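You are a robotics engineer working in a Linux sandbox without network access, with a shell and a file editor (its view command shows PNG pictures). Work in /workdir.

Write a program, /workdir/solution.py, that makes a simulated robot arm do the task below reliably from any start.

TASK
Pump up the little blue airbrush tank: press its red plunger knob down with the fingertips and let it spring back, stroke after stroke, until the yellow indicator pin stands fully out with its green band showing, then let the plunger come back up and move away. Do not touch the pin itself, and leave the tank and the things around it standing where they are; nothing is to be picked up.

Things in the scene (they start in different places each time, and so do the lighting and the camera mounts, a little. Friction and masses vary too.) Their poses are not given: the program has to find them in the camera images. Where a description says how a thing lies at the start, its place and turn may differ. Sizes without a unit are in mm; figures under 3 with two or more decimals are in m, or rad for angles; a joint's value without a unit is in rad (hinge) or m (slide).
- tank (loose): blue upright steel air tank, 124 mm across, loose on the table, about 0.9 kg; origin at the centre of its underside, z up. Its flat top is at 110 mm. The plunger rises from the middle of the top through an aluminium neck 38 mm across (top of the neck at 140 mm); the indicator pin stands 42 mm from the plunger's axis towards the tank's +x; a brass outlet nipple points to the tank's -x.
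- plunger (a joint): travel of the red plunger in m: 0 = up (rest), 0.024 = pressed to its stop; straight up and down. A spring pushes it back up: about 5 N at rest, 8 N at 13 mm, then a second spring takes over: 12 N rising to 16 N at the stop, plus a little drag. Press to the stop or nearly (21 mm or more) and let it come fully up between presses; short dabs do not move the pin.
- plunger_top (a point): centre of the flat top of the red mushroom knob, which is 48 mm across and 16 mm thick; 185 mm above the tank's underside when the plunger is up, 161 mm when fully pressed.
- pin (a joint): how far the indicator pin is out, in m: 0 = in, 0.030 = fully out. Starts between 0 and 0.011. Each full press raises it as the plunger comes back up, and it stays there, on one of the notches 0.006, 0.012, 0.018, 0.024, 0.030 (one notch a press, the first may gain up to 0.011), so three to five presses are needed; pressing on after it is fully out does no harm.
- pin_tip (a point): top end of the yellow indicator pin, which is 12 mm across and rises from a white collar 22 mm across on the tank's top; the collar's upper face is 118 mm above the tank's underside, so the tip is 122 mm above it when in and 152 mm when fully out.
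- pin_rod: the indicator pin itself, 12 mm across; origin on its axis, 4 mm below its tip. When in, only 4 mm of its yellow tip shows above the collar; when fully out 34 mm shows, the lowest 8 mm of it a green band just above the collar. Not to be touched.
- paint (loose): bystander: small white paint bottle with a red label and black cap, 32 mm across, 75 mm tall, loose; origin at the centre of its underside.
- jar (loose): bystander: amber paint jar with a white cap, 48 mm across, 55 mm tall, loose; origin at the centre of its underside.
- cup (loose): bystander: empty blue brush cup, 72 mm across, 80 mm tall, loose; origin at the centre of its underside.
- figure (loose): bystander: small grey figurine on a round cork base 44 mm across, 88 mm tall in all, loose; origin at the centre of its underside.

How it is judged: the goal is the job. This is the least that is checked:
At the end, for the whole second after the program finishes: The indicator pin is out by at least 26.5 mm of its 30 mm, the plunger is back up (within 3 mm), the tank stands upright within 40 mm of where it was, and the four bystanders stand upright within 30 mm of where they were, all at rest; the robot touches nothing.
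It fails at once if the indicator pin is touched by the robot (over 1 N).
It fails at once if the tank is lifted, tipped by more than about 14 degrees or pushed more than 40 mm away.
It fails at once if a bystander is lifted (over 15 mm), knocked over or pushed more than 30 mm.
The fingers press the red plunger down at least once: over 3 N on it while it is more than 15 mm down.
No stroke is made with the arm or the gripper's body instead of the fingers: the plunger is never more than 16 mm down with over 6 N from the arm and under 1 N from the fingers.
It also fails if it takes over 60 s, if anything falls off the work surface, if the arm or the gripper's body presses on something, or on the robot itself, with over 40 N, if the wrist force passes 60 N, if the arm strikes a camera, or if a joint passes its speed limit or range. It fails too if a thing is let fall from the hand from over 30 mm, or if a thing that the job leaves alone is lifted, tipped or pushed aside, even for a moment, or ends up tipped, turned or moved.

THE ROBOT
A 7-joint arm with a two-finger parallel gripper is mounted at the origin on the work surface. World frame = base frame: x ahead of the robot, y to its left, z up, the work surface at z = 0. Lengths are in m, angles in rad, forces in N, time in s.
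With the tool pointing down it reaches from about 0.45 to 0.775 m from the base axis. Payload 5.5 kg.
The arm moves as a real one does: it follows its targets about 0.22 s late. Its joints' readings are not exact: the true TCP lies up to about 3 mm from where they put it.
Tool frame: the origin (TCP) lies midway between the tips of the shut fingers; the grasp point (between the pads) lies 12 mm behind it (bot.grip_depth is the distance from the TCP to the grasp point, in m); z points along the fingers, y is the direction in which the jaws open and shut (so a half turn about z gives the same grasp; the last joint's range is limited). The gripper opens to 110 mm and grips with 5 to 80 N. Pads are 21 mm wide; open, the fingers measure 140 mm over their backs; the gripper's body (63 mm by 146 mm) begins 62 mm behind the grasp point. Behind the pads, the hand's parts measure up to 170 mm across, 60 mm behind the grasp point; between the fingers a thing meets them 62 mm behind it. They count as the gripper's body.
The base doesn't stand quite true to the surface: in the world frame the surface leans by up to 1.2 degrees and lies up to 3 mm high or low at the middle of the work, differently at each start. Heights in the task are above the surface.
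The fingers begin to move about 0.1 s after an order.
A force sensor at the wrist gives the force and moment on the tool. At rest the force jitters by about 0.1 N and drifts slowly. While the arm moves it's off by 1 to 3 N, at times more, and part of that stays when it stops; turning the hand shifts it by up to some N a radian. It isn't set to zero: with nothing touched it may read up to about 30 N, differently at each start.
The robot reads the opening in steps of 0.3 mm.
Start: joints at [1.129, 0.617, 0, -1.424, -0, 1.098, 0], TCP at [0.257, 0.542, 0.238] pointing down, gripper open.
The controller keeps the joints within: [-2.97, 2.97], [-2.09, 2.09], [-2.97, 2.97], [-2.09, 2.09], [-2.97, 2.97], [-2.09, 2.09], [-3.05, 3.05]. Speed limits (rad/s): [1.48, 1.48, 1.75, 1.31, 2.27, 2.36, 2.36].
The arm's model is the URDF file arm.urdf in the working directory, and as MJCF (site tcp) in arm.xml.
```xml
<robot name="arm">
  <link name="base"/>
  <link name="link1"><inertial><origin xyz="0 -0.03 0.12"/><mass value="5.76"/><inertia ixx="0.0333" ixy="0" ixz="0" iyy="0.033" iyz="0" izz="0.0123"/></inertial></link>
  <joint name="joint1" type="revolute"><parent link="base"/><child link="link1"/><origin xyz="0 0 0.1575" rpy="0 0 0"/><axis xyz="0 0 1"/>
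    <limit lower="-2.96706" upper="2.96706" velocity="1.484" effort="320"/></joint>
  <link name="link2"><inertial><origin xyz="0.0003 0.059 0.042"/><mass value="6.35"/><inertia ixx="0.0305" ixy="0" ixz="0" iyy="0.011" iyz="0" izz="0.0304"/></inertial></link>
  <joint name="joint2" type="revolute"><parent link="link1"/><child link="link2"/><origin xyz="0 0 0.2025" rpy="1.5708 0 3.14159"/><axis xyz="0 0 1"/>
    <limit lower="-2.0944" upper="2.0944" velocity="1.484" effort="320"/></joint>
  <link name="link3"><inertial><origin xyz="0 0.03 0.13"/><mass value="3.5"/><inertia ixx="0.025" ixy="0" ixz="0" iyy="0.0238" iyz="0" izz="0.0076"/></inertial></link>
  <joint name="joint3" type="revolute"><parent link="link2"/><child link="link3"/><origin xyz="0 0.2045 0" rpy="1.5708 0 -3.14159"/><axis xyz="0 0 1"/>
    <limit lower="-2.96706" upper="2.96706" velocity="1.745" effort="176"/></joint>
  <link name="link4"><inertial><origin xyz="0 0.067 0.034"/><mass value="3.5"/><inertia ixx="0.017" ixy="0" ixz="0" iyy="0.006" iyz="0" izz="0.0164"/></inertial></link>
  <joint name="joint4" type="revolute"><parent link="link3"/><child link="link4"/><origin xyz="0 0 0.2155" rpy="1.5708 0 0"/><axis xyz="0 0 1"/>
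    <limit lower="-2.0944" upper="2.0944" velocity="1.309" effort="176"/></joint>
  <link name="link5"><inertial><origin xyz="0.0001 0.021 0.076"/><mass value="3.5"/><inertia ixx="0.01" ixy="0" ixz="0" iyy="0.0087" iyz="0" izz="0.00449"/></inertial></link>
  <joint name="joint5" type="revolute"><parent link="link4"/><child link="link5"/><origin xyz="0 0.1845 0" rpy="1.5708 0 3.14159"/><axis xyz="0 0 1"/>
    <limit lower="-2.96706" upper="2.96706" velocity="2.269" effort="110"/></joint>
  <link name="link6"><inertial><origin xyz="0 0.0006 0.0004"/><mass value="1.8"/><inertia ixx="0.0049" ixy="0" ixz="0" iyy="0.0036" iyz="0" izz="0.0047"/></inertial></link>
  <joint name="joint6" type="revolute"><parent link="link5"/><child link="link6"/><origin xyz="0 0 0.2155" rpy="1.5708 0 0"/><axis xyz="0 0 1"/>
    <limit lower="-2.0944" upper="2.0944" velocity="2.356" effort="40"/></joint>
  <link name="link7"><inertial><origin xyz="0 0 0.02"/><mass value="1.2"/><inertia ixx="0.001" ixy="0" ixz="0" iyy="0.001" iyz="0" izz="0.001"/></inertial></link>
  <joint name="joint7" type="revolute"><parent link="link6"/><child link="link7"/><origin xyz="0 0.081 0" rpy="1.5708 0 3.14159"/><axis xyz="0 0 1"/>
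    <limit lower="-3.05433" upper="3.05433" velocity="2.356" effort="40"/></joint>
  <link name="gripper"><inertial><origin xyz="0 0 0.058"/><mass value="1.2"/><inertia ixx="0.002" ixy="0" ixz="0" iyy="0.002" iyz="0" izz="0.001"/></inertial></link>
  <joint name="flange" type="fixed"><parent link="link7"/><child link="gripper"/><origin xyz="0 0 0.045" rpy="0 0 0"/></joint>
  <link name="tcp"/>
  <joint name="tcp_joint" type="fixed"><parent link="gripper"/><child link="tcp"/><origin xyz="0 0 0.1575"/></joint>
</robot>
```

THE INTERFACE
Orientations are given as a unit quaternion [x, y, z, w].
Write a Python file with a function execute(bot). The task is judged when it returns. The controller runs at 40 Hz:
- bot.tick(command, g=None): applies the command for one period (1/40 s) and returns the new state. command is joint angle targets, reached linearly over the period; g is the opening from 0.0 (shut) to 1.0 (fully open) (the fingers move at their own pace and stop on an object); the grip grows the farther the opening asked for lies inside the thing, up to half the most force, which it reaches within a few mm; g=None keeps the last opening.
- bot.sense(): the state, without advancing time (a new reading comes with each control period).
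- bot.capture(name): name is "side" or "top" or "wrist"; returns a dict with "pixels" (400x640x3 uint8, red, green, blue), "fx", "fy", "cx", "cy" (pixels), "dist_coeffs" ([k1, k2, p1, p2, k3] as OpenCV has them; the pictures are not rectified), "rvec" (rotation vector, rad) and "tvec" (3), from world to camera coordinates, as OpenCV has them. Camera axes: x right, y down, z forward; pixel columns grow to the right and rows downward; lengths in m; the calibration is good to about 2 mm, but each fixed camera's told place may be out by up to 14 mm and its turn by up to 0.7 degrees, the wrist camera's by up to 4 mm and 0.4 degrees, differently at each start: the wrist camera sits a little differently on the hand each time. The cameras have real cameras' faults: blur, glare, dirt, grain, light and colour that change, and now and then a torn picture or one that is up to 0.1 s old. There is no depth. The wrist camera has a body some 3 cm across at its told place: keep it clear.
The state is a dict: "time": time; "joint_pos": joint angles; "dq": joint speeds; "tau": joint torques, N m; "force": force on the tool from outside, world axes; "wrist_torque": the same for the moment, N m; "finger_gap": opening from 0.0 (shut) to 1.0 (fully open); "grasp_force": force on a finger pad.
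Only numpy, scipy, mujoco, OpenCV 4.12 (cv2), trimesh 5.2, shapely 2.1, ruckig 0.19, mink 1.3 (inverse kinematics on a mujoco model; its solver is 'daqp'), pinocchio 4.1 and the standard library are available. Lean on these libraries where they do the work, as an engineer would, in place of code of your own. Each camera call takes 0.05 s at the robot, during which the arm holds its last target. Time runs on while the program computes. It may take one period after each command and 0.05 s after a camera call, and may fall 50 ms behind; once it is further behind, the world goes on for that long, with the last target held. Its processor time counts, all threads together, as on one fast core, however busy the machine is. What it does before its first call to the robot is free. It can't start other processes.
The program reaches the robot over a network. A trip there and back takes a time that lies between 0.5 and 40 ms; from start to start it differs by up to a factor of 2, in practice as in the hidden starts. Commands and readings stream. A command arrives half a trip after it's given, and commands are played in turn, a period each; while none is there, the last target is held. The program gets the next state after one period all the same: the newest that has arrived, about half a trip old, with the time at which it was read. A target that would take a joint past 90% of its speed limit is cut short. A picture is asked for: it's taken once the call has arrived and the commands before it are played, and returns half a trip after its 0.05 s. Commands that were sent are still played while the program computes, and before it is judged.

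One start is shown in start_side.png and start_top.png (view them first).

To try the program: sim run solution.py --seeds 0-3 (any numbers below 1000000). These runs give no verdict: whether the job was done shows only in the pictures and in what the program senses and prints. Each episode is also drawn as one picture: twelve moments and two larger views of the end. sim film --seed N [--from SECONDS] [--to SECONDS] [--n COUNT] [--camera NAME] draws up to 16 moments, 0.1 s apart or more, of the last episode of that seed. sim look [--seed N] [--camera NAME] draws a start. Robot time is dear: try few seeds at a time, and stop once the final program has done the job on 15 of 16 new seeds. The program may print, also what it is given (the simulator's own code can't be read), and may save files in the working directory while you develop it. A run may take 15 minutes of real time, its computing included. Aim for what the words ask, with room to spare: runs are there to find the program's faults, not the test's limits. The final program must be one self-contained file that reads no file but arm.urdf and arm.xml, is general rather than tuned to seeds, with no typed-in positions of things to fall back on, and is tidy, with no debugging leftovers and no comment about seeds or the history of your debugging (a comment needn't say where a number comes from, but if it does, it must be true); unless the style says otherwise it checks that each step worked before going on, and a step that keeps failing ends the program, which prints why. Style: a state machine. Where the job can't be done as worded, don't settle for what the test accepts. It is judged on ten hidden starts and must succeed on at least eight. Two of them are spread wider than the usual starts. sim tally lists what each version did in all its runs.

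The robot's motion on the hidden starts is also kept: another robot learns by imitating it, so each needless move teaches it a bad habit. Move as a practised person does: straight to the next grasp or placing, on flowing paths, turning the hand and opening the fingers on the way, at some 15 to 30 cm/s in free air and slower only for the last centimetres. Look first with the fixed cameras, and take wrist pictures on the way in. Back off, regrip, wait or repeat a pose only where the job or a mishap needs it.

View /workdir/start_side.png

View /workdir/start_top.png

```bash
cd /workdir; ls -la; cat arm.xml; sim --help; nproc
```

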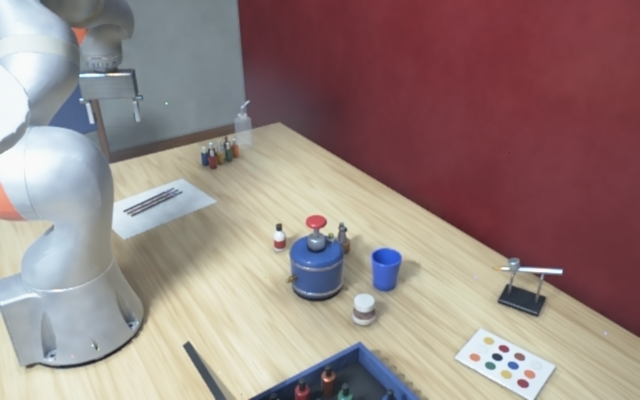

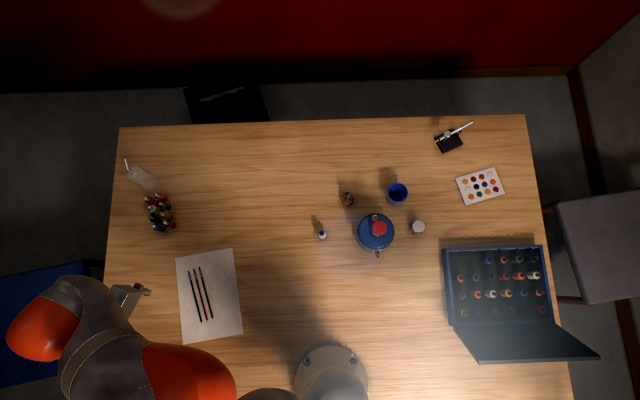

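```text
total 592
drwxr-xr-x  3 agent agent   4096 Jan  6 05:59 .
drwxr-xr-x 23 root  root    4096 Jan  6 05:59 ..
-rw-r--r--  1 agent agent   3287 Jan  1  1970 arm.urdf
-rw-r--r--  1 agent agent   2241 Jan  1  1970 arm.xml
drwxr-xr-x  2 agent agent   4096 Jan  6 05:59 pics
-rw-r--r--  1 agent agent 279302 Jan  1  1970 start_side.png
-rw-r--r--  1 agent agent 300458 Jan  1  1970 start_top.png
<mujoco model="arm">
  <compiler angle="radian" eulerseq="XYZ"/>
  <worldbody>
    <body name="link1" pos="0 0 0.1575" euler="0 0 0">
      <joint name="joint1" axis="0 0 1" range="-2.96706 2.96706" armature="6.61"/>
      <inertial pos="0 -0.03 0.12" mass="5.76" fullinertia="0.0333 0.033 0.0123 0 0 0"/>
      <body name="link2" pos="0 0 0.2025" euler="1.5708 0 3.14159">
        <joint name="joint2" axis="0 0 1" range="-2.0944 2.0944" armature="6.61"/>
        <inertial pos="0.0003 0.059 0.042" mass="6.35" fullinertia="0.0305 0.011 0.0304 0 0 0"/>
        <body name="link3" pos="0 0.2045 0" euler="1.5708 0 -3.14159">
          <joint name="joint3" axis="0 0 1" range="-2.96706 2.96706" armature="3.13"/>
          <inertial pos="0 0.03 0.13" mass="3.5" fullinertia="0.025 0.0238 0.0076 0 0 0"/>
          <body name="link4" pos="0 0 0.2155" euler="1.5708 0 0">
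            <joint name="joint4" axis="0 0 1" range="-2.0944 2.0944" armature="3.13"/>
            <inertial pos="0 0.067 0.034" mass="3.5" fullinertia="0.017 0.006 0.0164 0 0 0"/>
            <body name="link5" pos="0 0.1845 0" euler="1.5708 0 3.14159">
              <joint name="joint5" axis="0 0 1" range="-2.96706 2.96706" armature="1.76"/>
              <inertial pos="0.0001 0.021 0.076" mass="3.5" fullinertia="0.01 0.0087 0.00449 0 0 0"/>
              <body name="link6" pos="0 0 0.2155" euler="1.5708 0 0">
                <joint name="joint6" axis="0 0 1" range="-2.0944 2.0944" armature="0.514"/>
                <inertial pos="0 0.0006 0.0004" mass="1.8" fullinertia="0.0049 0.0036 0.0047 0 0 0"/>
                <body name="link7" pos="0 0.081 0" euler="1.5708 0 3.14159">
                  <joint name="joint7" axis="0 0 1" range="-3.05433 3.05433" armature="0.504"/>
                  <inertial pos="0 0 0.02" mass="1.2" fullinertia="0.001 0.001 0.001 0 0 0"/>
                  <body name="gripper" pos="0 0 0.045" euler="0 0 0">
                    <inertial pos="0 0 0.058" mass="1.2" diaginertia="0.002 0.002 0.001"/>
                    <site name="tcp" pos="0 0 0.1575"/>
                  </body>
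                </body>
              </body>
            </body>
          </body>
        </body>
      </body>
    </body>
  </worldbody>
</mujoco>usage: sim [-h] {run,look,film,tally} ...

positional arguments:
  {run,look,film,tally}

options:
  -h, --help            show this help message and exit
4
```

```bash
cd /workdir; sim run --help; sim look --help; sim film --help; sim look --seed 1; sim look --seed 1 --camera wrist; ls pics
```

```text
usage: sim run [-h] [--seeds SEEDS] [--film] program

positional arguments:
  program

options:
  -h, --help     show this help message and exit
  --seeds SEEDS
  --film
usage: sim look [-h] [--seed SEED] [--camera CAMERA]

options:
  -h, --help       show this help message and exit
  --seed SEED
  --camera CAMERA
usage: sim film [-h] [--seed SEED] [--from START] [--to STOP] [--n N]
                [--camera CAMERA]

options:
  -h, --help       show this help message and exit
  --seed SEED
  --from START
  --to STOP
  --n N
  --camera CAMERA
picture: /workdir/pics/look_1.png
picture: /workdir/pics/look_2.png
look_1.png
look_2.png
```

View /workdir/pics/look_1.png

View /workdir/pics/look_2.png

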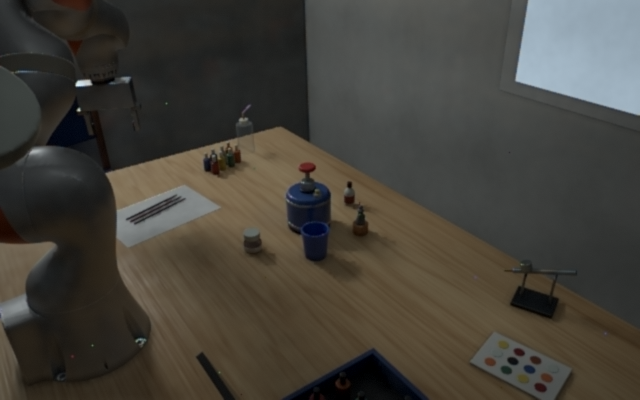

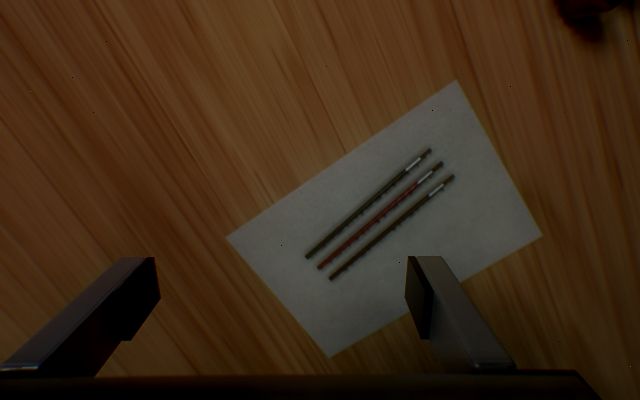

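```bash
cd /workdir; mkdir -p data; cat > probe.py <<'E'
import pickle, time, numpy as np, cv2, mujoco
def execute(bot):
    s=bot.sense(); d={n:bot.capture(n) for n in ('side','top','wrist')}
    d['s']=s
    pickle.dump(d,open('data/p_%d.pkl'%time.time_ns(),'wb'))
    m=mujoco.MjModel.from_xml_path('arm.xml'); D=mujoco.MjData(m); D.qpos[:]=s['joint_pos']; mujoco.mj_kinematics(m,D)
    R=D.site_xmat[0].reshape(3,3);p=D.site_xpos[0]
    np.set_printoptions(precision=4,suppress=True)
    print(s, bot.grip_depth); print(R,p)
    for n in ('side','top','wrist'):
        c=d[n]; Rc=cv2.Rodrigues(np.array(c['rvec']))[0]; pc=-Rc.T@np.array(c['tvec'])
        print(n,{k:v for k,v in c.items() if k!='pixels'},pc)
    print(R.T@(pc-p)); print(R.T@Rc.T)
E
sim run probe.py --seeds 0-2; for s in 3 4 5 6 7 8 9 10 11 12 13 14; do sim look --seed $s --camera top; sim look --seed $s --camera side; done | tail -2
```

```text
seed 0: ran (1.47 s)
  peaks (forces smoothed over 0.04 s; joint_speed as a share of its limit): {'wrist_N': 0.03, 'joint_speed': 0.0}
  printed:
    {'time': 0.0, 'joint_pos': array([ 1.129 ,  0.6173,  0.0001, -1.4244, -0.    ,  1.0982,  0.0001]), 'dq': array([-0.0022, -0.0007, -0.0019,  0.0002,  0.0009,  0.0035,  0.0003]), 'tau': array([ -0.3493, -60.4115,  -0.7009,  24.5835,  -0.6502,   0.0187,
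             0.0219]), 'force': array([  5.3931,  10.5229, -17.636 ]), 'wrist_torque': array([ 0.4698, -0.0585,  0.1076]), 'grasp_force': 0.0, 'finger_gap': 1.0005882352941178} 0.0125
    [[-0.4276 -0.904   0.0007]
     [-0.904   0.4276  0.0015]
     [-0.0017  0.     -1.    ]] [0.2565 0.5424 0.2375]
    side {'fx': 534.53, 'fy': 534.53, 'cx': 319.5, 'cy': 199.5, 'dist_coeffs': array([0., 0., 0., 0., 0.]), 'rvec': array([ 1.994 , -0.609 ,  0.3565]), 'tvec': array([-0.5001,  0.267 ,  1.1359])} [-0.0666 -1.0058  0.7717]
    top {'fx': 359.50000000000006, 'fy': 359.11111111111114, 'cx': 327.5388888888889, 'cy': 200.0, 'dist_coeffs': array([-0.0546,  0.0641,  0.0003, -0.    , -0.0207]), 'rvec': array([ 2.0647, -2.1294,  0.2265]), 'tvec': array([0.0108, 0.6184, 1.1666])} [ 0.3416 -0.017   1.2753]
    wrist {'fx': 352.44444444444446, 'fy': 352.44444444444446, 'cx': 319.16666666666663, 'cy': 194.38888888888889, 'dist_coeffs': array([0.0232, 0.    , 0.    , 0.    , 0.    ]), 'rvec': array([-2.7513,  0.6173,  0.1033]), 'tvec': array([-0.013 ,  0.5264,  0.5748])} [0.3041 0.6123 0.3745]
    [-0.0837 -0.0131 -0.1368]
    [[-0.0003  0.9461  0.3239]
     [-1.     -0.0005  0.0006]
     [ 0.0007 -0.3239  0.9461]]
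seed 1: ran (1.46 s)
  peaks (forces smoothed over 0.04 s; joint_speed as a share of its limit): {'wrist_N': 0.04, 'joint_speed': 0.0}
  printed:
    {'time': 0.0, 'joint_pos': array([ 1.129 ,  0.6173,  0.    , -1.4244,  0.    ,  1.0983, -0.    ]), 'dq': array([-0.0021, -0.0001,  0.0026,  0.0016,  0.0013,  0.0011,  0.001 ]), 'tau': array([ -0.9139, -59.7687,  -0.9543,  24.8971,  -0.6633,  -0.0335,
             0.0213]), 'force': array([ 1.6105, -9.9196, -4.5446]), 'wrist_torque': array([ 0.006 , -0.0651,  0.1339]), 'grasp_force': 0.0, 'finger_gap': 1.0005882352941178} 0.0125
    [[-0.4275 -0.904   0.0006]
     [-0.904   0.4275  0.0014]
     [-0.0015  0.     -1.    ]] [0.2565 0.5424 0.2375]
    side {'fx': 534.53, 'fy': 534.53, 'cx': 319.5, 'cy': 199.5, 'dist_coeffs': array([0., 0., 0., 0., 0.]), 'rvec': array([ 2.01  , -0.6584,  0.3267]), 'tvec': array([-0.4883,  0.2931,  1.1384])} [-0.0538 -0.9828  0.8072]
    top {'fx': 359.50000000000006, 'fy': 359.11111111111114, 'cx': 327.5388888888889, 'cy': 200.0, 'dist_coeffs': array([-0.0546,  0.0641,  0.0003, -0.    , -0.0207]), 'rvec': array([ 2.0606, -2.1433,  0.22  ]), 'tvec': array([0.0422, 0.6051, 1.1888])} [0.3351 0.0122 1.2918]
    wrist {'fx': 352.44444444444446, 'fy': 352.44444444444446, 'cx': 319.16666666666663, 'cy': 194.38888888888889, 'dist_coeffs': array([0.0232, 0.    , 0.    , 0.    , 0.    ]), 'rvec': array([-2.7513,  0.6173,  0.1033]), 'tvec': array([-0.013 ,  0.5264,  0.5748])} [0.3041 0.6123 0.3745]
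    [-0.0838 -0.0131 -0.1368]
    [[-0.0002  0.9461  0.3238]
     [-1.     -0.0005  0.0007]
     [ 0.0008 -0.3238  0.9461]]
seed 2: ran (1.47 s)
  peaks (forces smoothed over 0.04 s; joint_speed as a share of its limit): {'wrist_N': 0.03, 'joint_speed': 0.0}
  printed:
    {'time': 0.0, 'joint_pos': array([ 1.1291,  0.6173,  0.    , -1.4244, -0.    ,  1.0983,  0.    ]), 'dq': array([ 0.0013,  0.0007,  0.0014, -0.0017,  0.001 ,  0.0008,  0.0004]), 'tau': array([ -0.2099, -60.5488,  -0.6593,  24.5164,  -0.635 ,   0.0346,
            -0.0037]), 'force': array([ -0.4018,  -3.8723, -15.1048]), 'wrist_torque': array([-0.0903, -0.1966,  0.052 ]), 'grasp_force': 0.0, 'finger_gap': 1.0005882352941178} 0.0125
    [[-0.4275 -0.904   0.0007]
     [-0.904   0.4275  0.0014]
     [-0.0015 -0.     -1.    ]] [0.2565 0.5424 0.2375]
    side {'fx': 534.53, 'fy': 534.53, 'cx': 319.5, 'cy': 199.5, 'dist_coeffs': array([0., 0., 0., 0., 0.]), 'rvec': array([ 2.0063, -0.6251,  0.3768]), 'tvec': array([-0.5104,  0.2835,  1.1312])} [-0.0715 -0.986   0.802 ]
    top {'fx': 359.50000000000006, 'fy': 359.11111111111114, 'cx': 327.5388888888889, 'cy': 200.0, 'dist_coeffs': array([-0.0546,  0.0641,  0.0003, -0.    , -0.0207]), 'rvec': array([ 1.9924, -2.1922,  0.2468]), 'tvec': array([0.0542, 0.6212, 1.1872])} [0.3276 0.0058 1.3003]
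    wrist {'fx': 352.44444444444446, 'fy': 352.44444444444446, 'cx': 319.16666666666663, 'cy': 194.38888888888889, 'dist_coeffs': array([0.0232, 0.    , 0.    , 0.    , 0.    ]), 'rvec': array([-2.7513,  0.6173,  0.1033]), 'tvec': array([-0.013 ,  0.5264,  0.5748])} [0.3041 0.6123 0.3745]
    [-0.0837 -0.0131 -0.1368]
    [[-0.0002  0.9461  0.3238]
     [-1.     -0.0004  0.0007]
     [ 0.0008 -0.3238  0.9461]]
3 run
picture: /workdir/pics/look_25.png
picture: /workdir/pics/look_26.png
```

```bash
cd /workdir; ls pics; python3 -c "
import cv2,numpy as np
for o,n in ((0,'top'),(1,'side')):
    ims=[cv2.imread('pics/look_%d.png'%(3+2*i+o)) for i in range(12)]
    cv2.imwrite('m_%s.png'%n,np.vstack([np.hstack(ims[i:i+3]) for i in range(0,12,3)]))
"
```

View /workdir/m_top.png

View /workdir/m_side.png

```text
look_1.png
look_10.png
look_11.png
look_12.png
look_13.png
look_14.png
look_15.png
look_16.png
look_17.png
look_18.png
look_19.png
look_2.png
look_20.png
look_21.png
look_22.png
look_23.png
look_24.png
look_25.png
look_26.png
look_3.png
look_4.png
look_5.png
look_6.png
look_7.png
look_8.png
look_9.png
```

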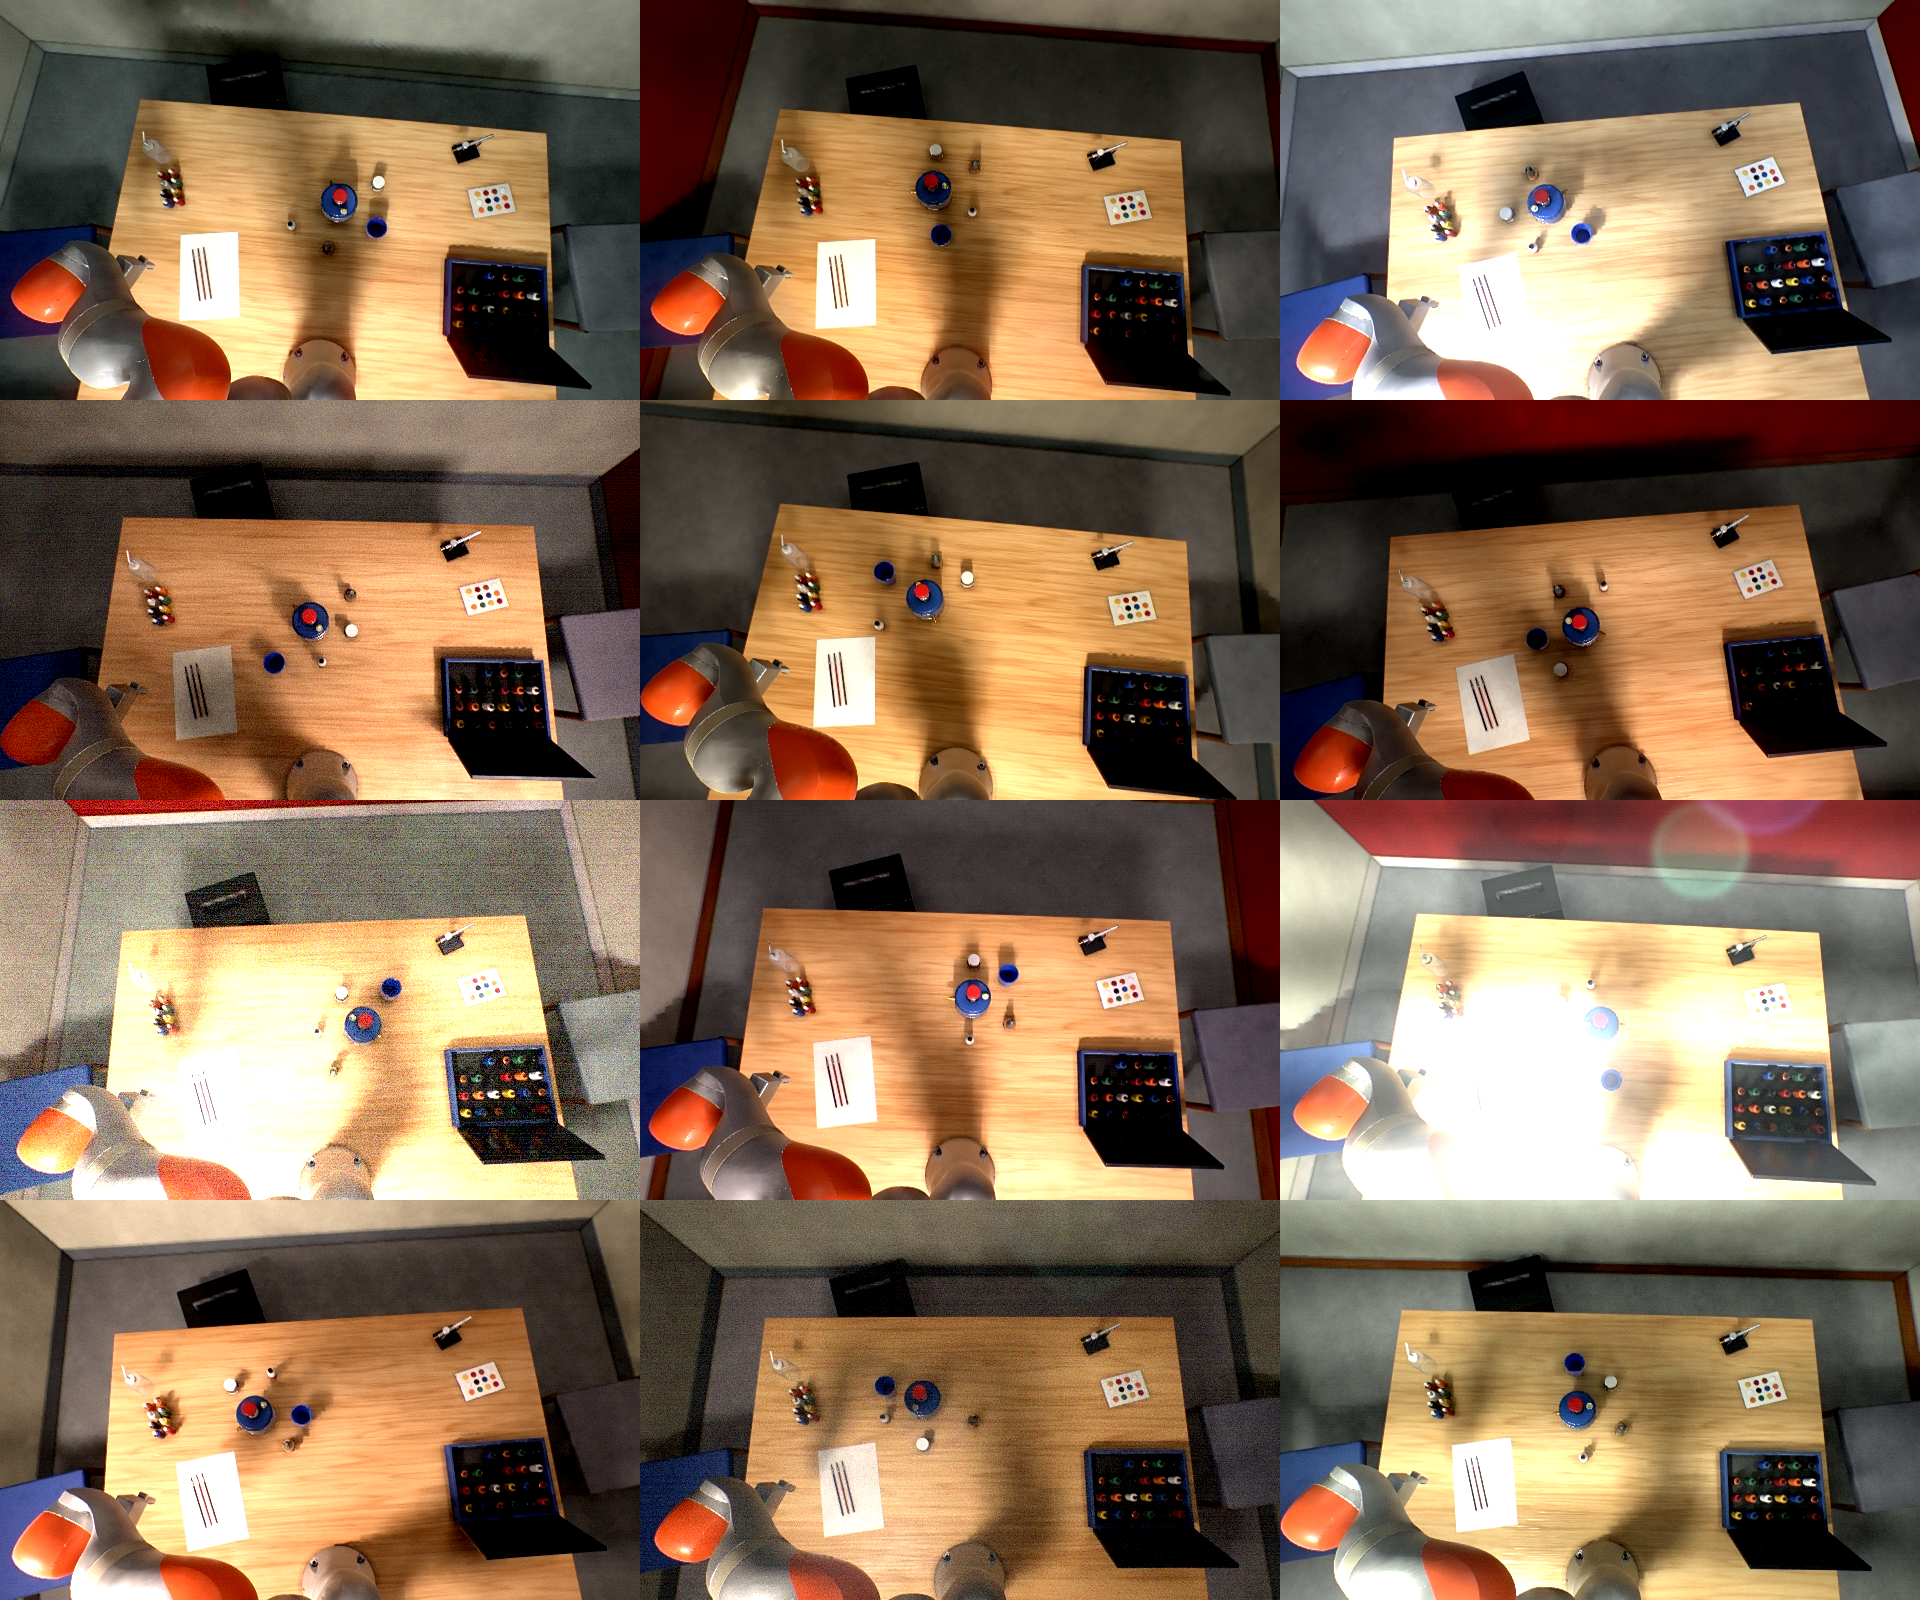

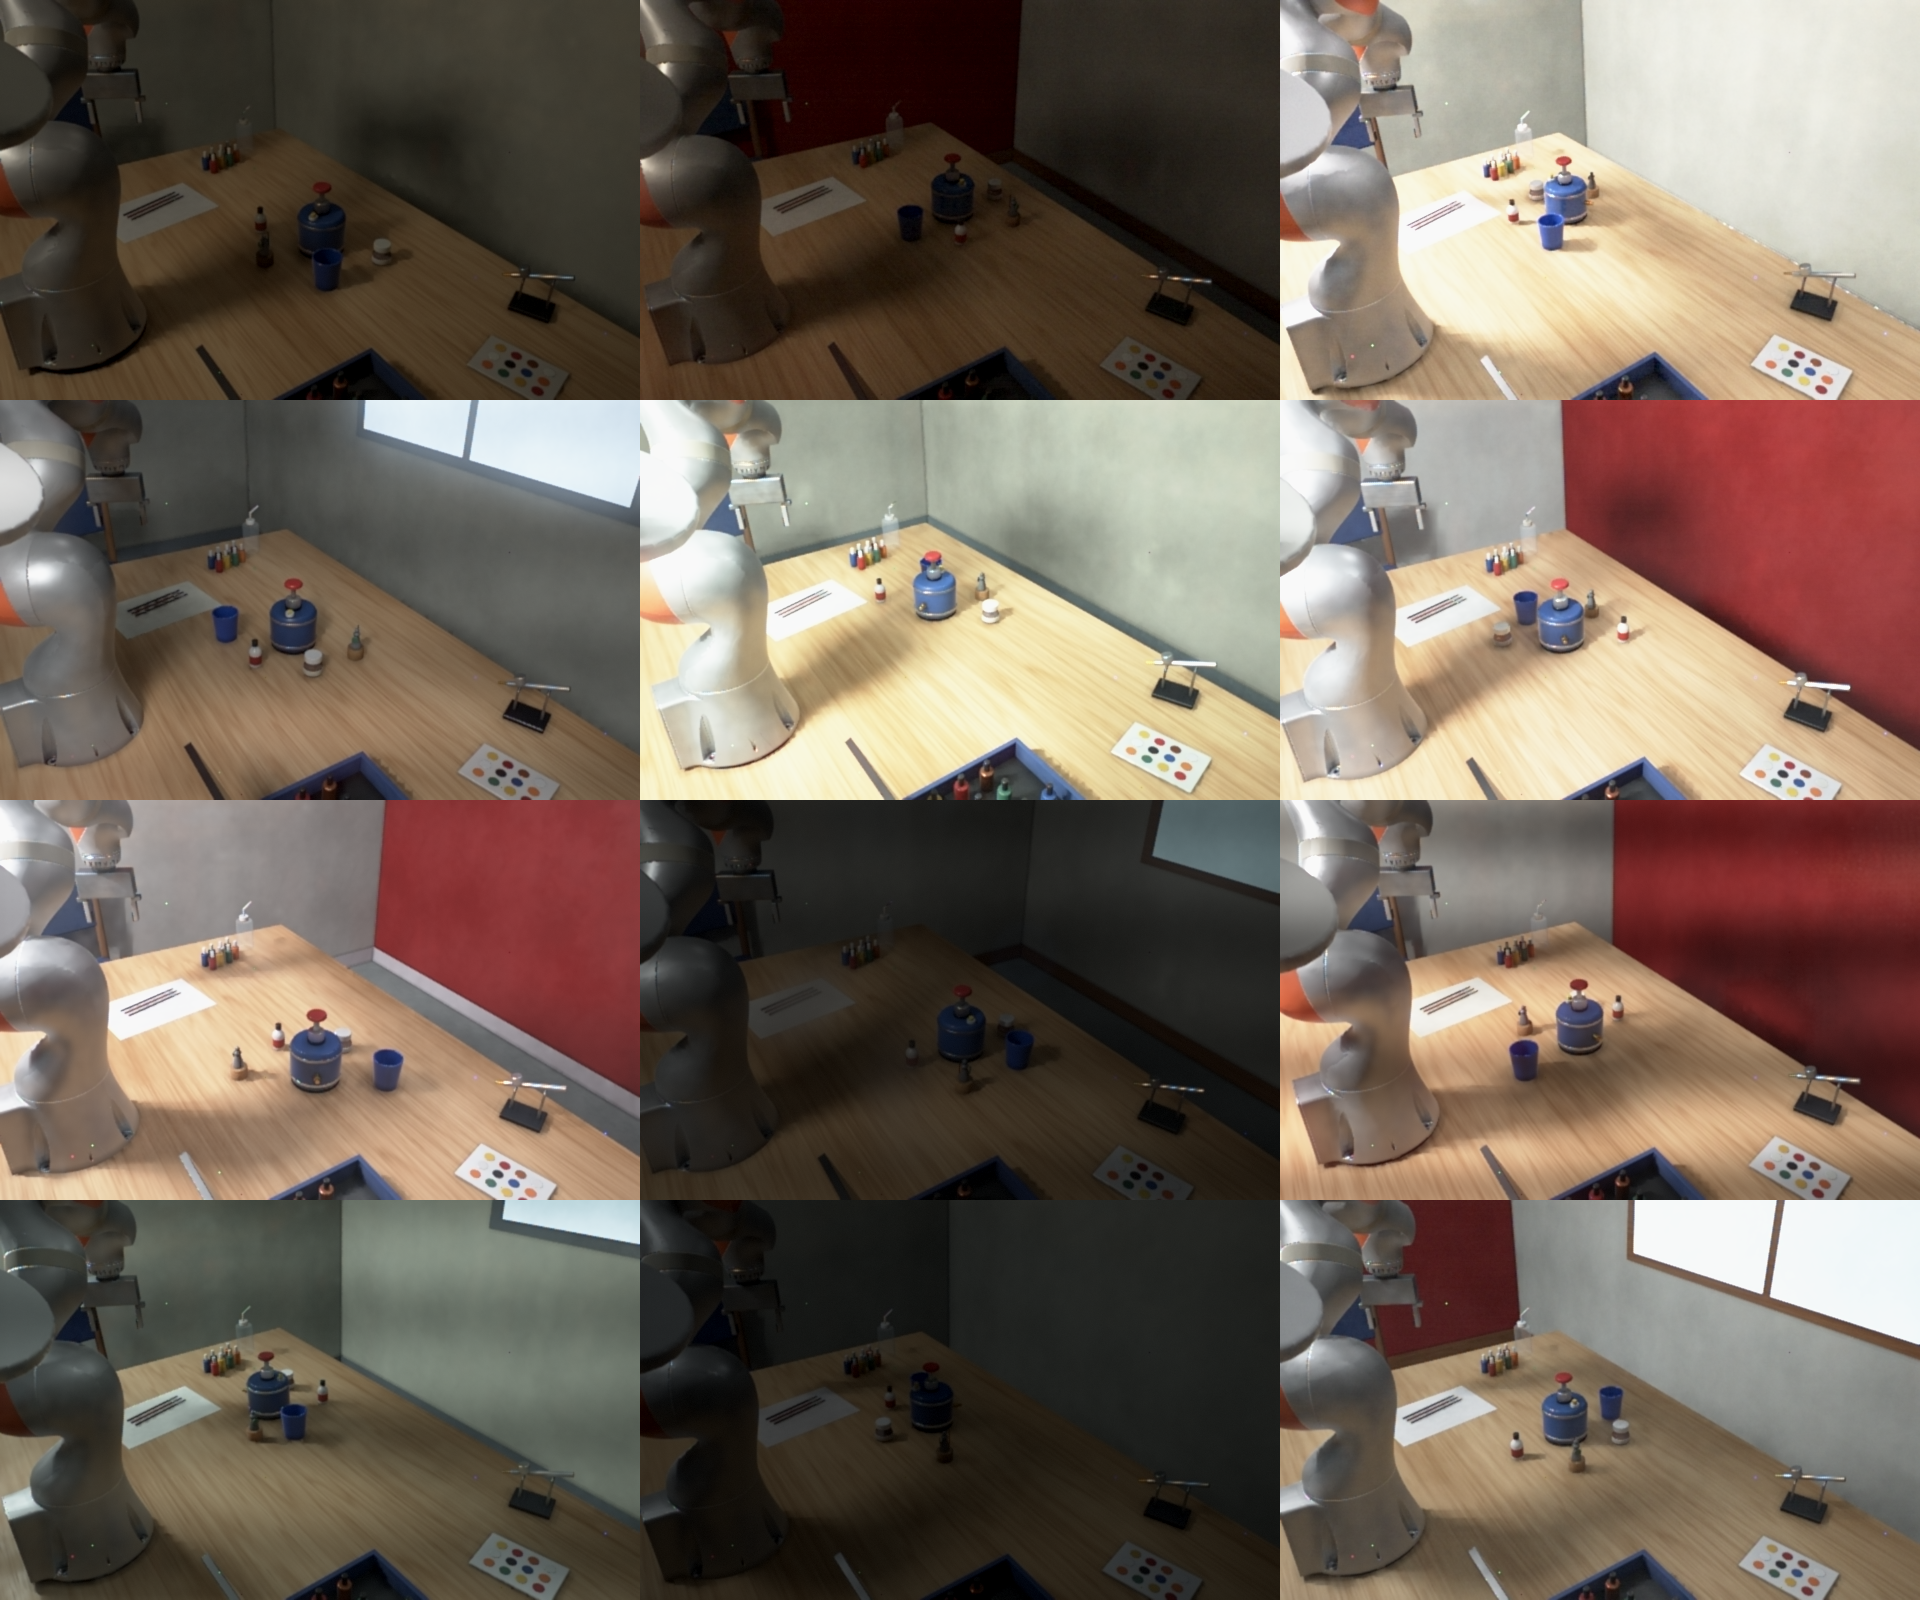

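```bash
cd /workdir; python3 -c "
import cv2,numpy as np
T=[(339,200),(294,188),(267,202),(310,220),(285,197),(301,225),(363,223),(332,197),(321,222),(254,213),(282,197),(297,207)]
S=[(321,215),(312,187),(285,188),(293,612-400),(295,185),(281,212),(316,245),(321,220),(300,212),(266,183),(291,194),(284,207)]
rows=[]
for o,P,h in ((0,T,30),(1,S,45)):
    ims=[]
    for i,(x,y) in enumerate(P):
        c=cv2.imread('pics/look_%d.png'%(3+2*i+o))[y-h:y+h,x-h:x+h].astype(float)
        c=np.clip(c*230/np.percentile(c,98),0,255).astype('uint8')
        ims.append(cv2.resize(c,(300,300),interpolation=cv2.INTER_CUBIC))
    rows+=[np.hstack(ims[:6]),np.hstack(ims[6:])]
cv2.imwrite('m.png',np.vstack(rows))
"
```

View /workdir/m.png

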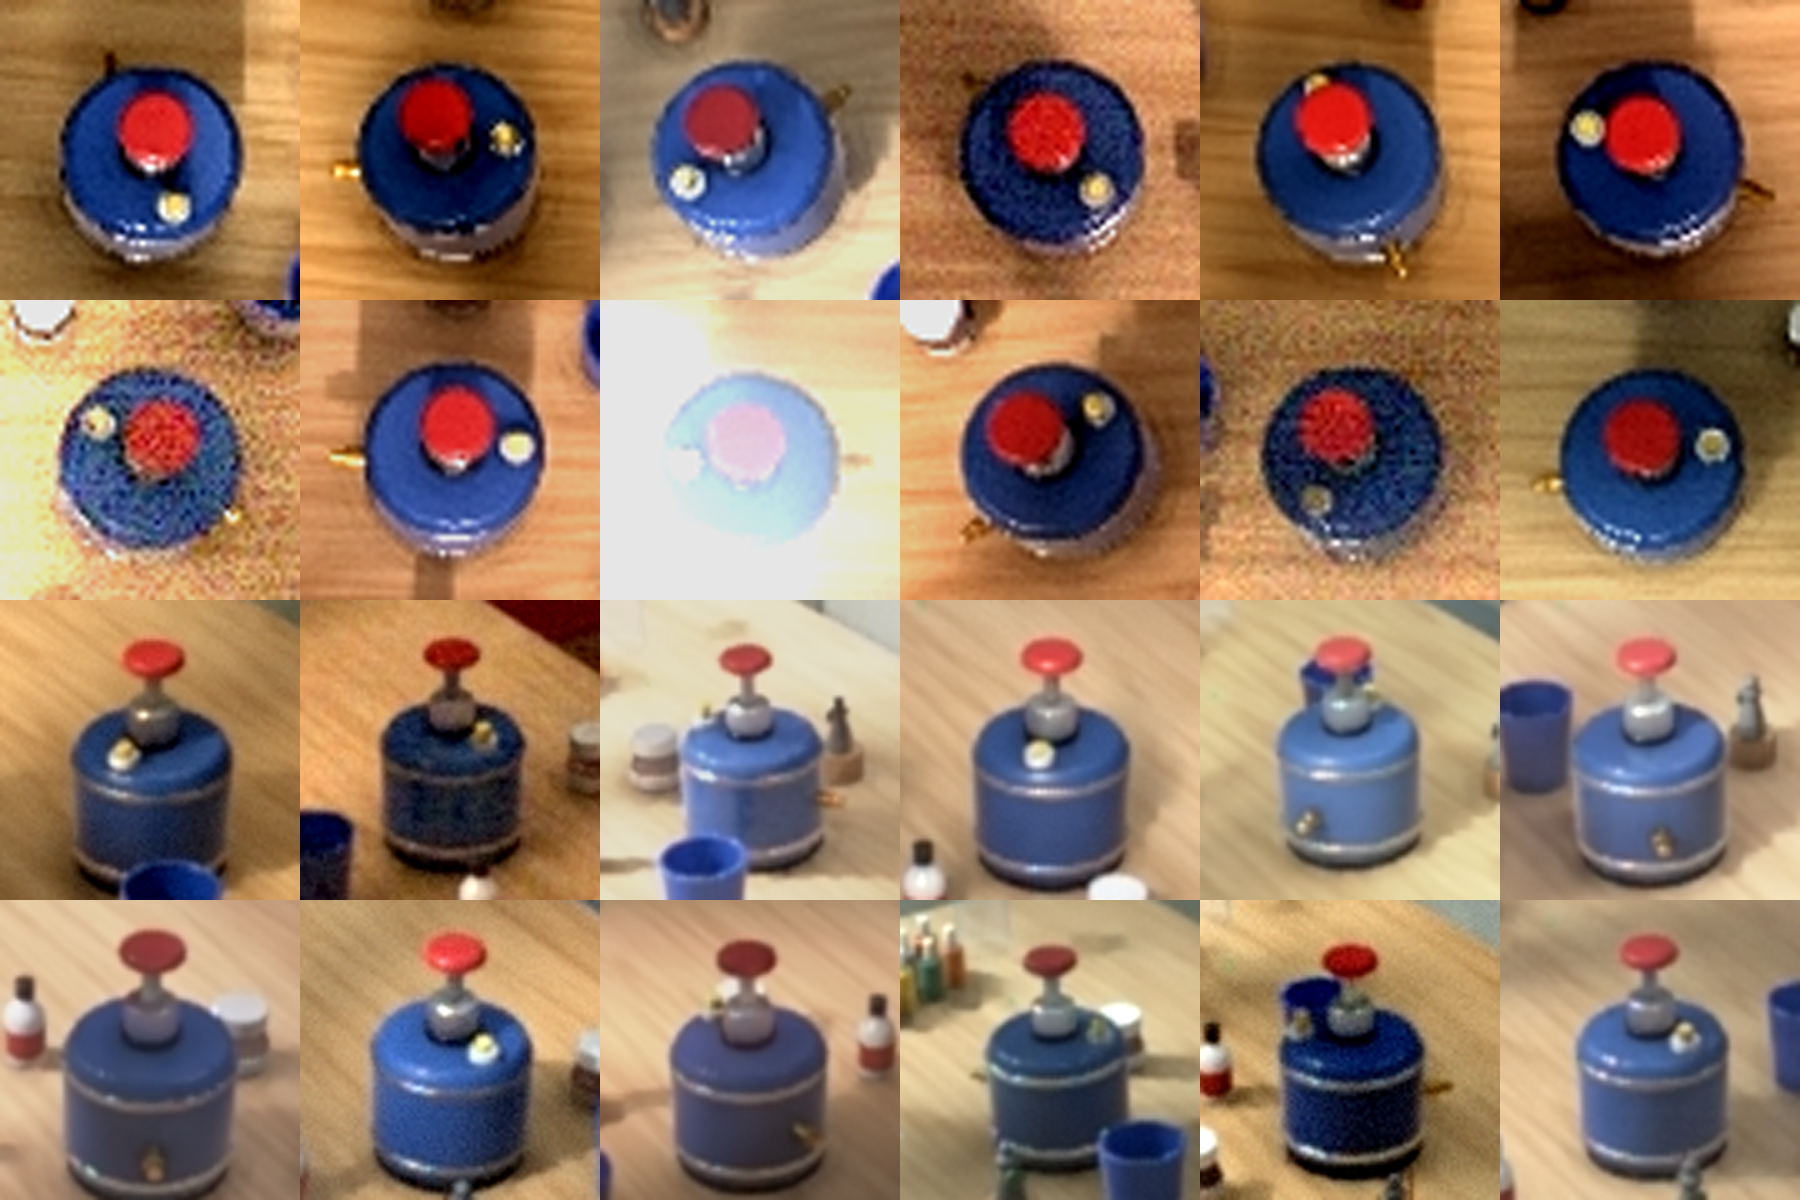

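```bash
cd /workdir; cat > vis.py <<'E'
"""Pump up the airbrush tank: press its plunger until the indicator pin is fully out."""
import cv2
import mink
import mujoco
import numpy as np
import ruckig
from scipy import ndimage, optimize

cv2.setNumThreads(1)

# Tank geometry: heights above the work surface, radii about the plunger's axis (m).
TANK_TOP, TANK_RADIUS = 0.110, 0.062
KNOB_TOP, KNOB_MIDDLE, KNOB_RADIUS = 0.185, 0.177, 0.024
COLLAR_TOP, COLLAR_RADIUS = 0.118, 0.011
PIN_OFFSET, PIN_RADIUS = 0.042, 0.006


def heading(angle):
    return np.stack([np.cos(angle), np.sin(angle)], axis=-1)


def wrap(angle):
    return (angle + np.pi) % (2 * np.pi) - np.pi


class Picture:
    """A camera picture that can be sampled at points of the world."""

    def __init__(self, shot):
        self.rgb = cv2.GaussianBlur(shot["pixels"], (0, 0), 0.7).astype(np.float32)
        self.matrix = np.array([[shot["fx"], 0, shot["cx"]], [0, shot["fy"], shot["cy"]], [0, 0, 1]])
        self.distortion = np.asarray(shot["dist_coeffs"], float)
        self.rvec = np.asarray(shot["rvec"], float)
        self.tvec = np.asarray(shot["tvec"], float)
        self.eye = -cv2.Rodrigues(self.rvec)[0].T @ self.tvec

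    def project(self, points):
        pixels = cv2.projectPoints(points.reshape(-1, 3), self.rvec, self.tvec, self.matrix, self.distortion)[0]
        return pixels.reshape(*points.shape[:-1], 2)

    def sample(self, points):
        """Colours at a 2-D array of world points; black outside the picture."""
        return cv2.remap(self.rgb, self.project(points).astype(np.float32), None, cv2.INTER_LINEAR)


class Grid:
    """A square, level grid of points."""

    def __init__(self, centre, half_width, step):
        count = round(half_width / step)
        ticks = np.arange(-count, count + 1) * step
        self.step = step
        self.xy = np.stack(np.meshgrid(ticks, ticks, indexing="ij"), axis=-1) + centre

    def at(self, z):
        return np.dstack([self.xy, np.full(self.xy.shape[:2], z)])

    def ring_mean(self, values, inner, outer):
        """For each point, the mean of the values lying between two distances from it."""
        radius = np.linalg.norm(Grid(0.0, outer, self.step).xy, axis=-1)
        kernel = ((radius >= inner) & (radius <= outer)).astype(np.float32)
        return cv2.filter2D(values, -1, kernel / kernel.sum(), borderType=cv2.BORDER_REPLICATE)

    def peak(self, score):
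        index = np.unravel_index(np.argmax(score), score.shape)
        return self.xy[index], float(score[index])


def redness(rgb):
    r, g, b = np.moveaxis(rgb, -1, 0)
    return (r - np.maximum(g, b) - np.maximum(g - b, 0)) / (r + g + b + 12)


def blueness(rgb):
    r, g, b = np.moveaxis(rgb, -1, 0)
    return (b - r) / (r + g + b + 12)


def tank_score(picture, grid):
    """For each grid point, how much it looks like a red knob above a blue tank."""
    red = redness(picture.sample(grid.at(KNOB_MIDDLE)))
    blue = blueness(picture.sample(grid.at(TANK_TOP)))
    knob = grid.ring_mean(red, 0, KNOB_RADIUS) - grid.ring_mean(red, KNOB_RADIUS + 0.002, KNOB_RADIUS + 0.014)
    tank = grid.ring_mean(blue, 0.030, TANK_RADIUS) - grid.ring_mean(blue, TANK_RADIUS + 0.010, TANK_RADIUS + 0.030)
    return np.sqrt(np.maximum(knob, 0) * np.maximum(tank, 0)), knob


def find_pin_bearing(picture, knob):
    """Direction from the plunger to the white collar, and how clearly it stands out."""
    bearings = np.radians(np.arange(0, 360, 3))
    disc = Grid(0.0, COLLAR_RADIUS, 0.002).xy.reshape(-1, 2)
    disc = disc[np.linalg.norm(disc, axis=1) < 0.8 * COLLAR_RADIUS]
    xy = knob + PIN_OFFSET * heading(bearings)[:, None] + disc
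    rgb = picture.sample(np.dstack([xy, np.full(xy.shape[:2], COLLAR_TOP)]))
    pale = rgb[..., :2].min(axis=-1).mean(axis=1)
    best = np.argmax(pale)
    rival = pale[np.abs(wrap(bearings - bearings[best])) > 0.7].max()
    return bearings[best], (pale[best] - rival) / (pale[best] - pale.min() + 1)


def find_tank(top, side):
    grid = Grid(np.array([0.60, 0.0]), 0.42, 0.005)
    scores = [tank_score(picture, grid)[0] for picture in (top, side)]
    slack = [ndimage.maximum_filter(score, size) for score, size in zip(scores, (5, 25))]
    rough, _ = grid.peak((slack[0] + 0.02) * (slack[1] + 0.02))
    out=[]
    for picture, reach in ((top, 0.03), (side, 0.07)):
        near = Grid(rough, reach + 0.04, 0.002)
        score, knob = tank_score(picture, near)
        out.append(near.peak(score*knob*(np.abs(near.xy - rough).max(axis=-1) <= reach))+(score.max(),))
    return out
E
cat > t1.py <<'E'
from vis import *
import pickle,glob,time
D=[pickle.load(open(f,'rb')) for f in sorted(glob.glob('data/p_*'))]
np.set_printoptions(precision=3,suppress=True)
for i in range(12):
    D.append({n:dict(D[0][n],pixels=cv2.imread('pics/look_%d.png'%(3+2*i+o))[...,::-1].copy()) for o,n in enumerate(('top','side'))})
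for d in D:
    t=time.time();top,side=Picture(d['top']),Picture(d['side'])
    o=find_tank(top,side);t=time.time()-t
    b,c=find_pin_bearing(top,o[0][0])
    g=Grid(np.array([0.60, 0.0]), 0.42, 0.005); r=[]
    for p in (top,side):
        s=tank_score(p,g)[0]; xy,v=g.peak(s); r+=[*xy,v,s[np.linalg.norm(g.xy-xy,axis=-1)>.08].max()]
    print(o[0][0],o[1][0],'%.0f %.2f t %.2f'%(np.degrees(b),c,t),np.array(r))
E
python3 t1.py
```

```text
[0.612 0.118] [0.616 0.074] 273 0.58 t 0.21 [0.61  0.12  0.459 0.163 0.615 0.07  0.227 0.106]
[0.607 0.012] [0.609 0.03 ] 186 0.90 t 0.19 [0.605 0.01  0.782 0.158 0.605 0.025 0.172 0.116]
[ 0.655 -0.01 ] [ 0.635 -0.02 ] 279 0.80 t 0.13 [ 0.655 -0.01   0.425  0.169  0.635 -0.02   0.177  0.106]
[ 0.595 -0.02 ] [ 0.583 -0.038] 198 0.76 t 0.12 [ 0.595 -0.02   0.702  0.146  0.58  -0.04   0.274  0.133]
[0.648 0.133] [0.658 0.111] 270 0.86 t 0.14 [0.65  0.135 0.781 0.171 0.66  0.11  0.29  0.145]
[0.602 0.229] [0.588 0.149] 126 0.79 t 0.12 [0.6   0.23  0.431 0.149 0.59  0.145 0.185 0.081]
[0.533 0.08 ] [0.539 0.022] 225 0.80 t 0.12 [0.535 0.08  0.674 0.182 0.54  0.02  0.221 0.12 ]
[0.617 0.165] [0.621 0.153] 24 0.58 t 0.13 [0.615 0.165 0.674 0.175 0.62  0.15  0.203 0.102]
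[0.517 0.11 ] [0.513 0.042] 72 0.85 t 0.13 [0.515 0.11  0.834 0.15  0.51  0.04  0.166 0.092]
[ 0.512 -0.097] [ 0.502 -0.135] 57 0.77 t 0.13 [ 0.51  -0.095  0.414  0.136  0.5   -0.135  0.217  0.084]
[0.608 0.   ] [ 0.574 -0.052] 267 0.83 t 0.13 [ 0.61   0.     0.569  0.173  0.575 -0.055  0.253  0.146]
[0.52  0.043] [0.548 0.011] 96 0.24 t 0.14 [0.52  0.045 0.074 0.044 0.545 0.01  0.186 0.091]
[0.563 0.266] [0.567 0.204] 312 0.77 t 0.12 [0.565 0.27  0.56  0.18  0.565 0.2   0.174 0.103]
[0.615 0.172] [0.583 0.102] 150 0.76 t 0.14 [0.615 0.17  0.504 0.141 0.58  0.1   0.33  0.159]
[0.573 0.122] [0.537 0.066] 279 0.73 t 0.13 [0.575 0.12  0.694 0.175 0.535 0.065 0.198 0.097]
```

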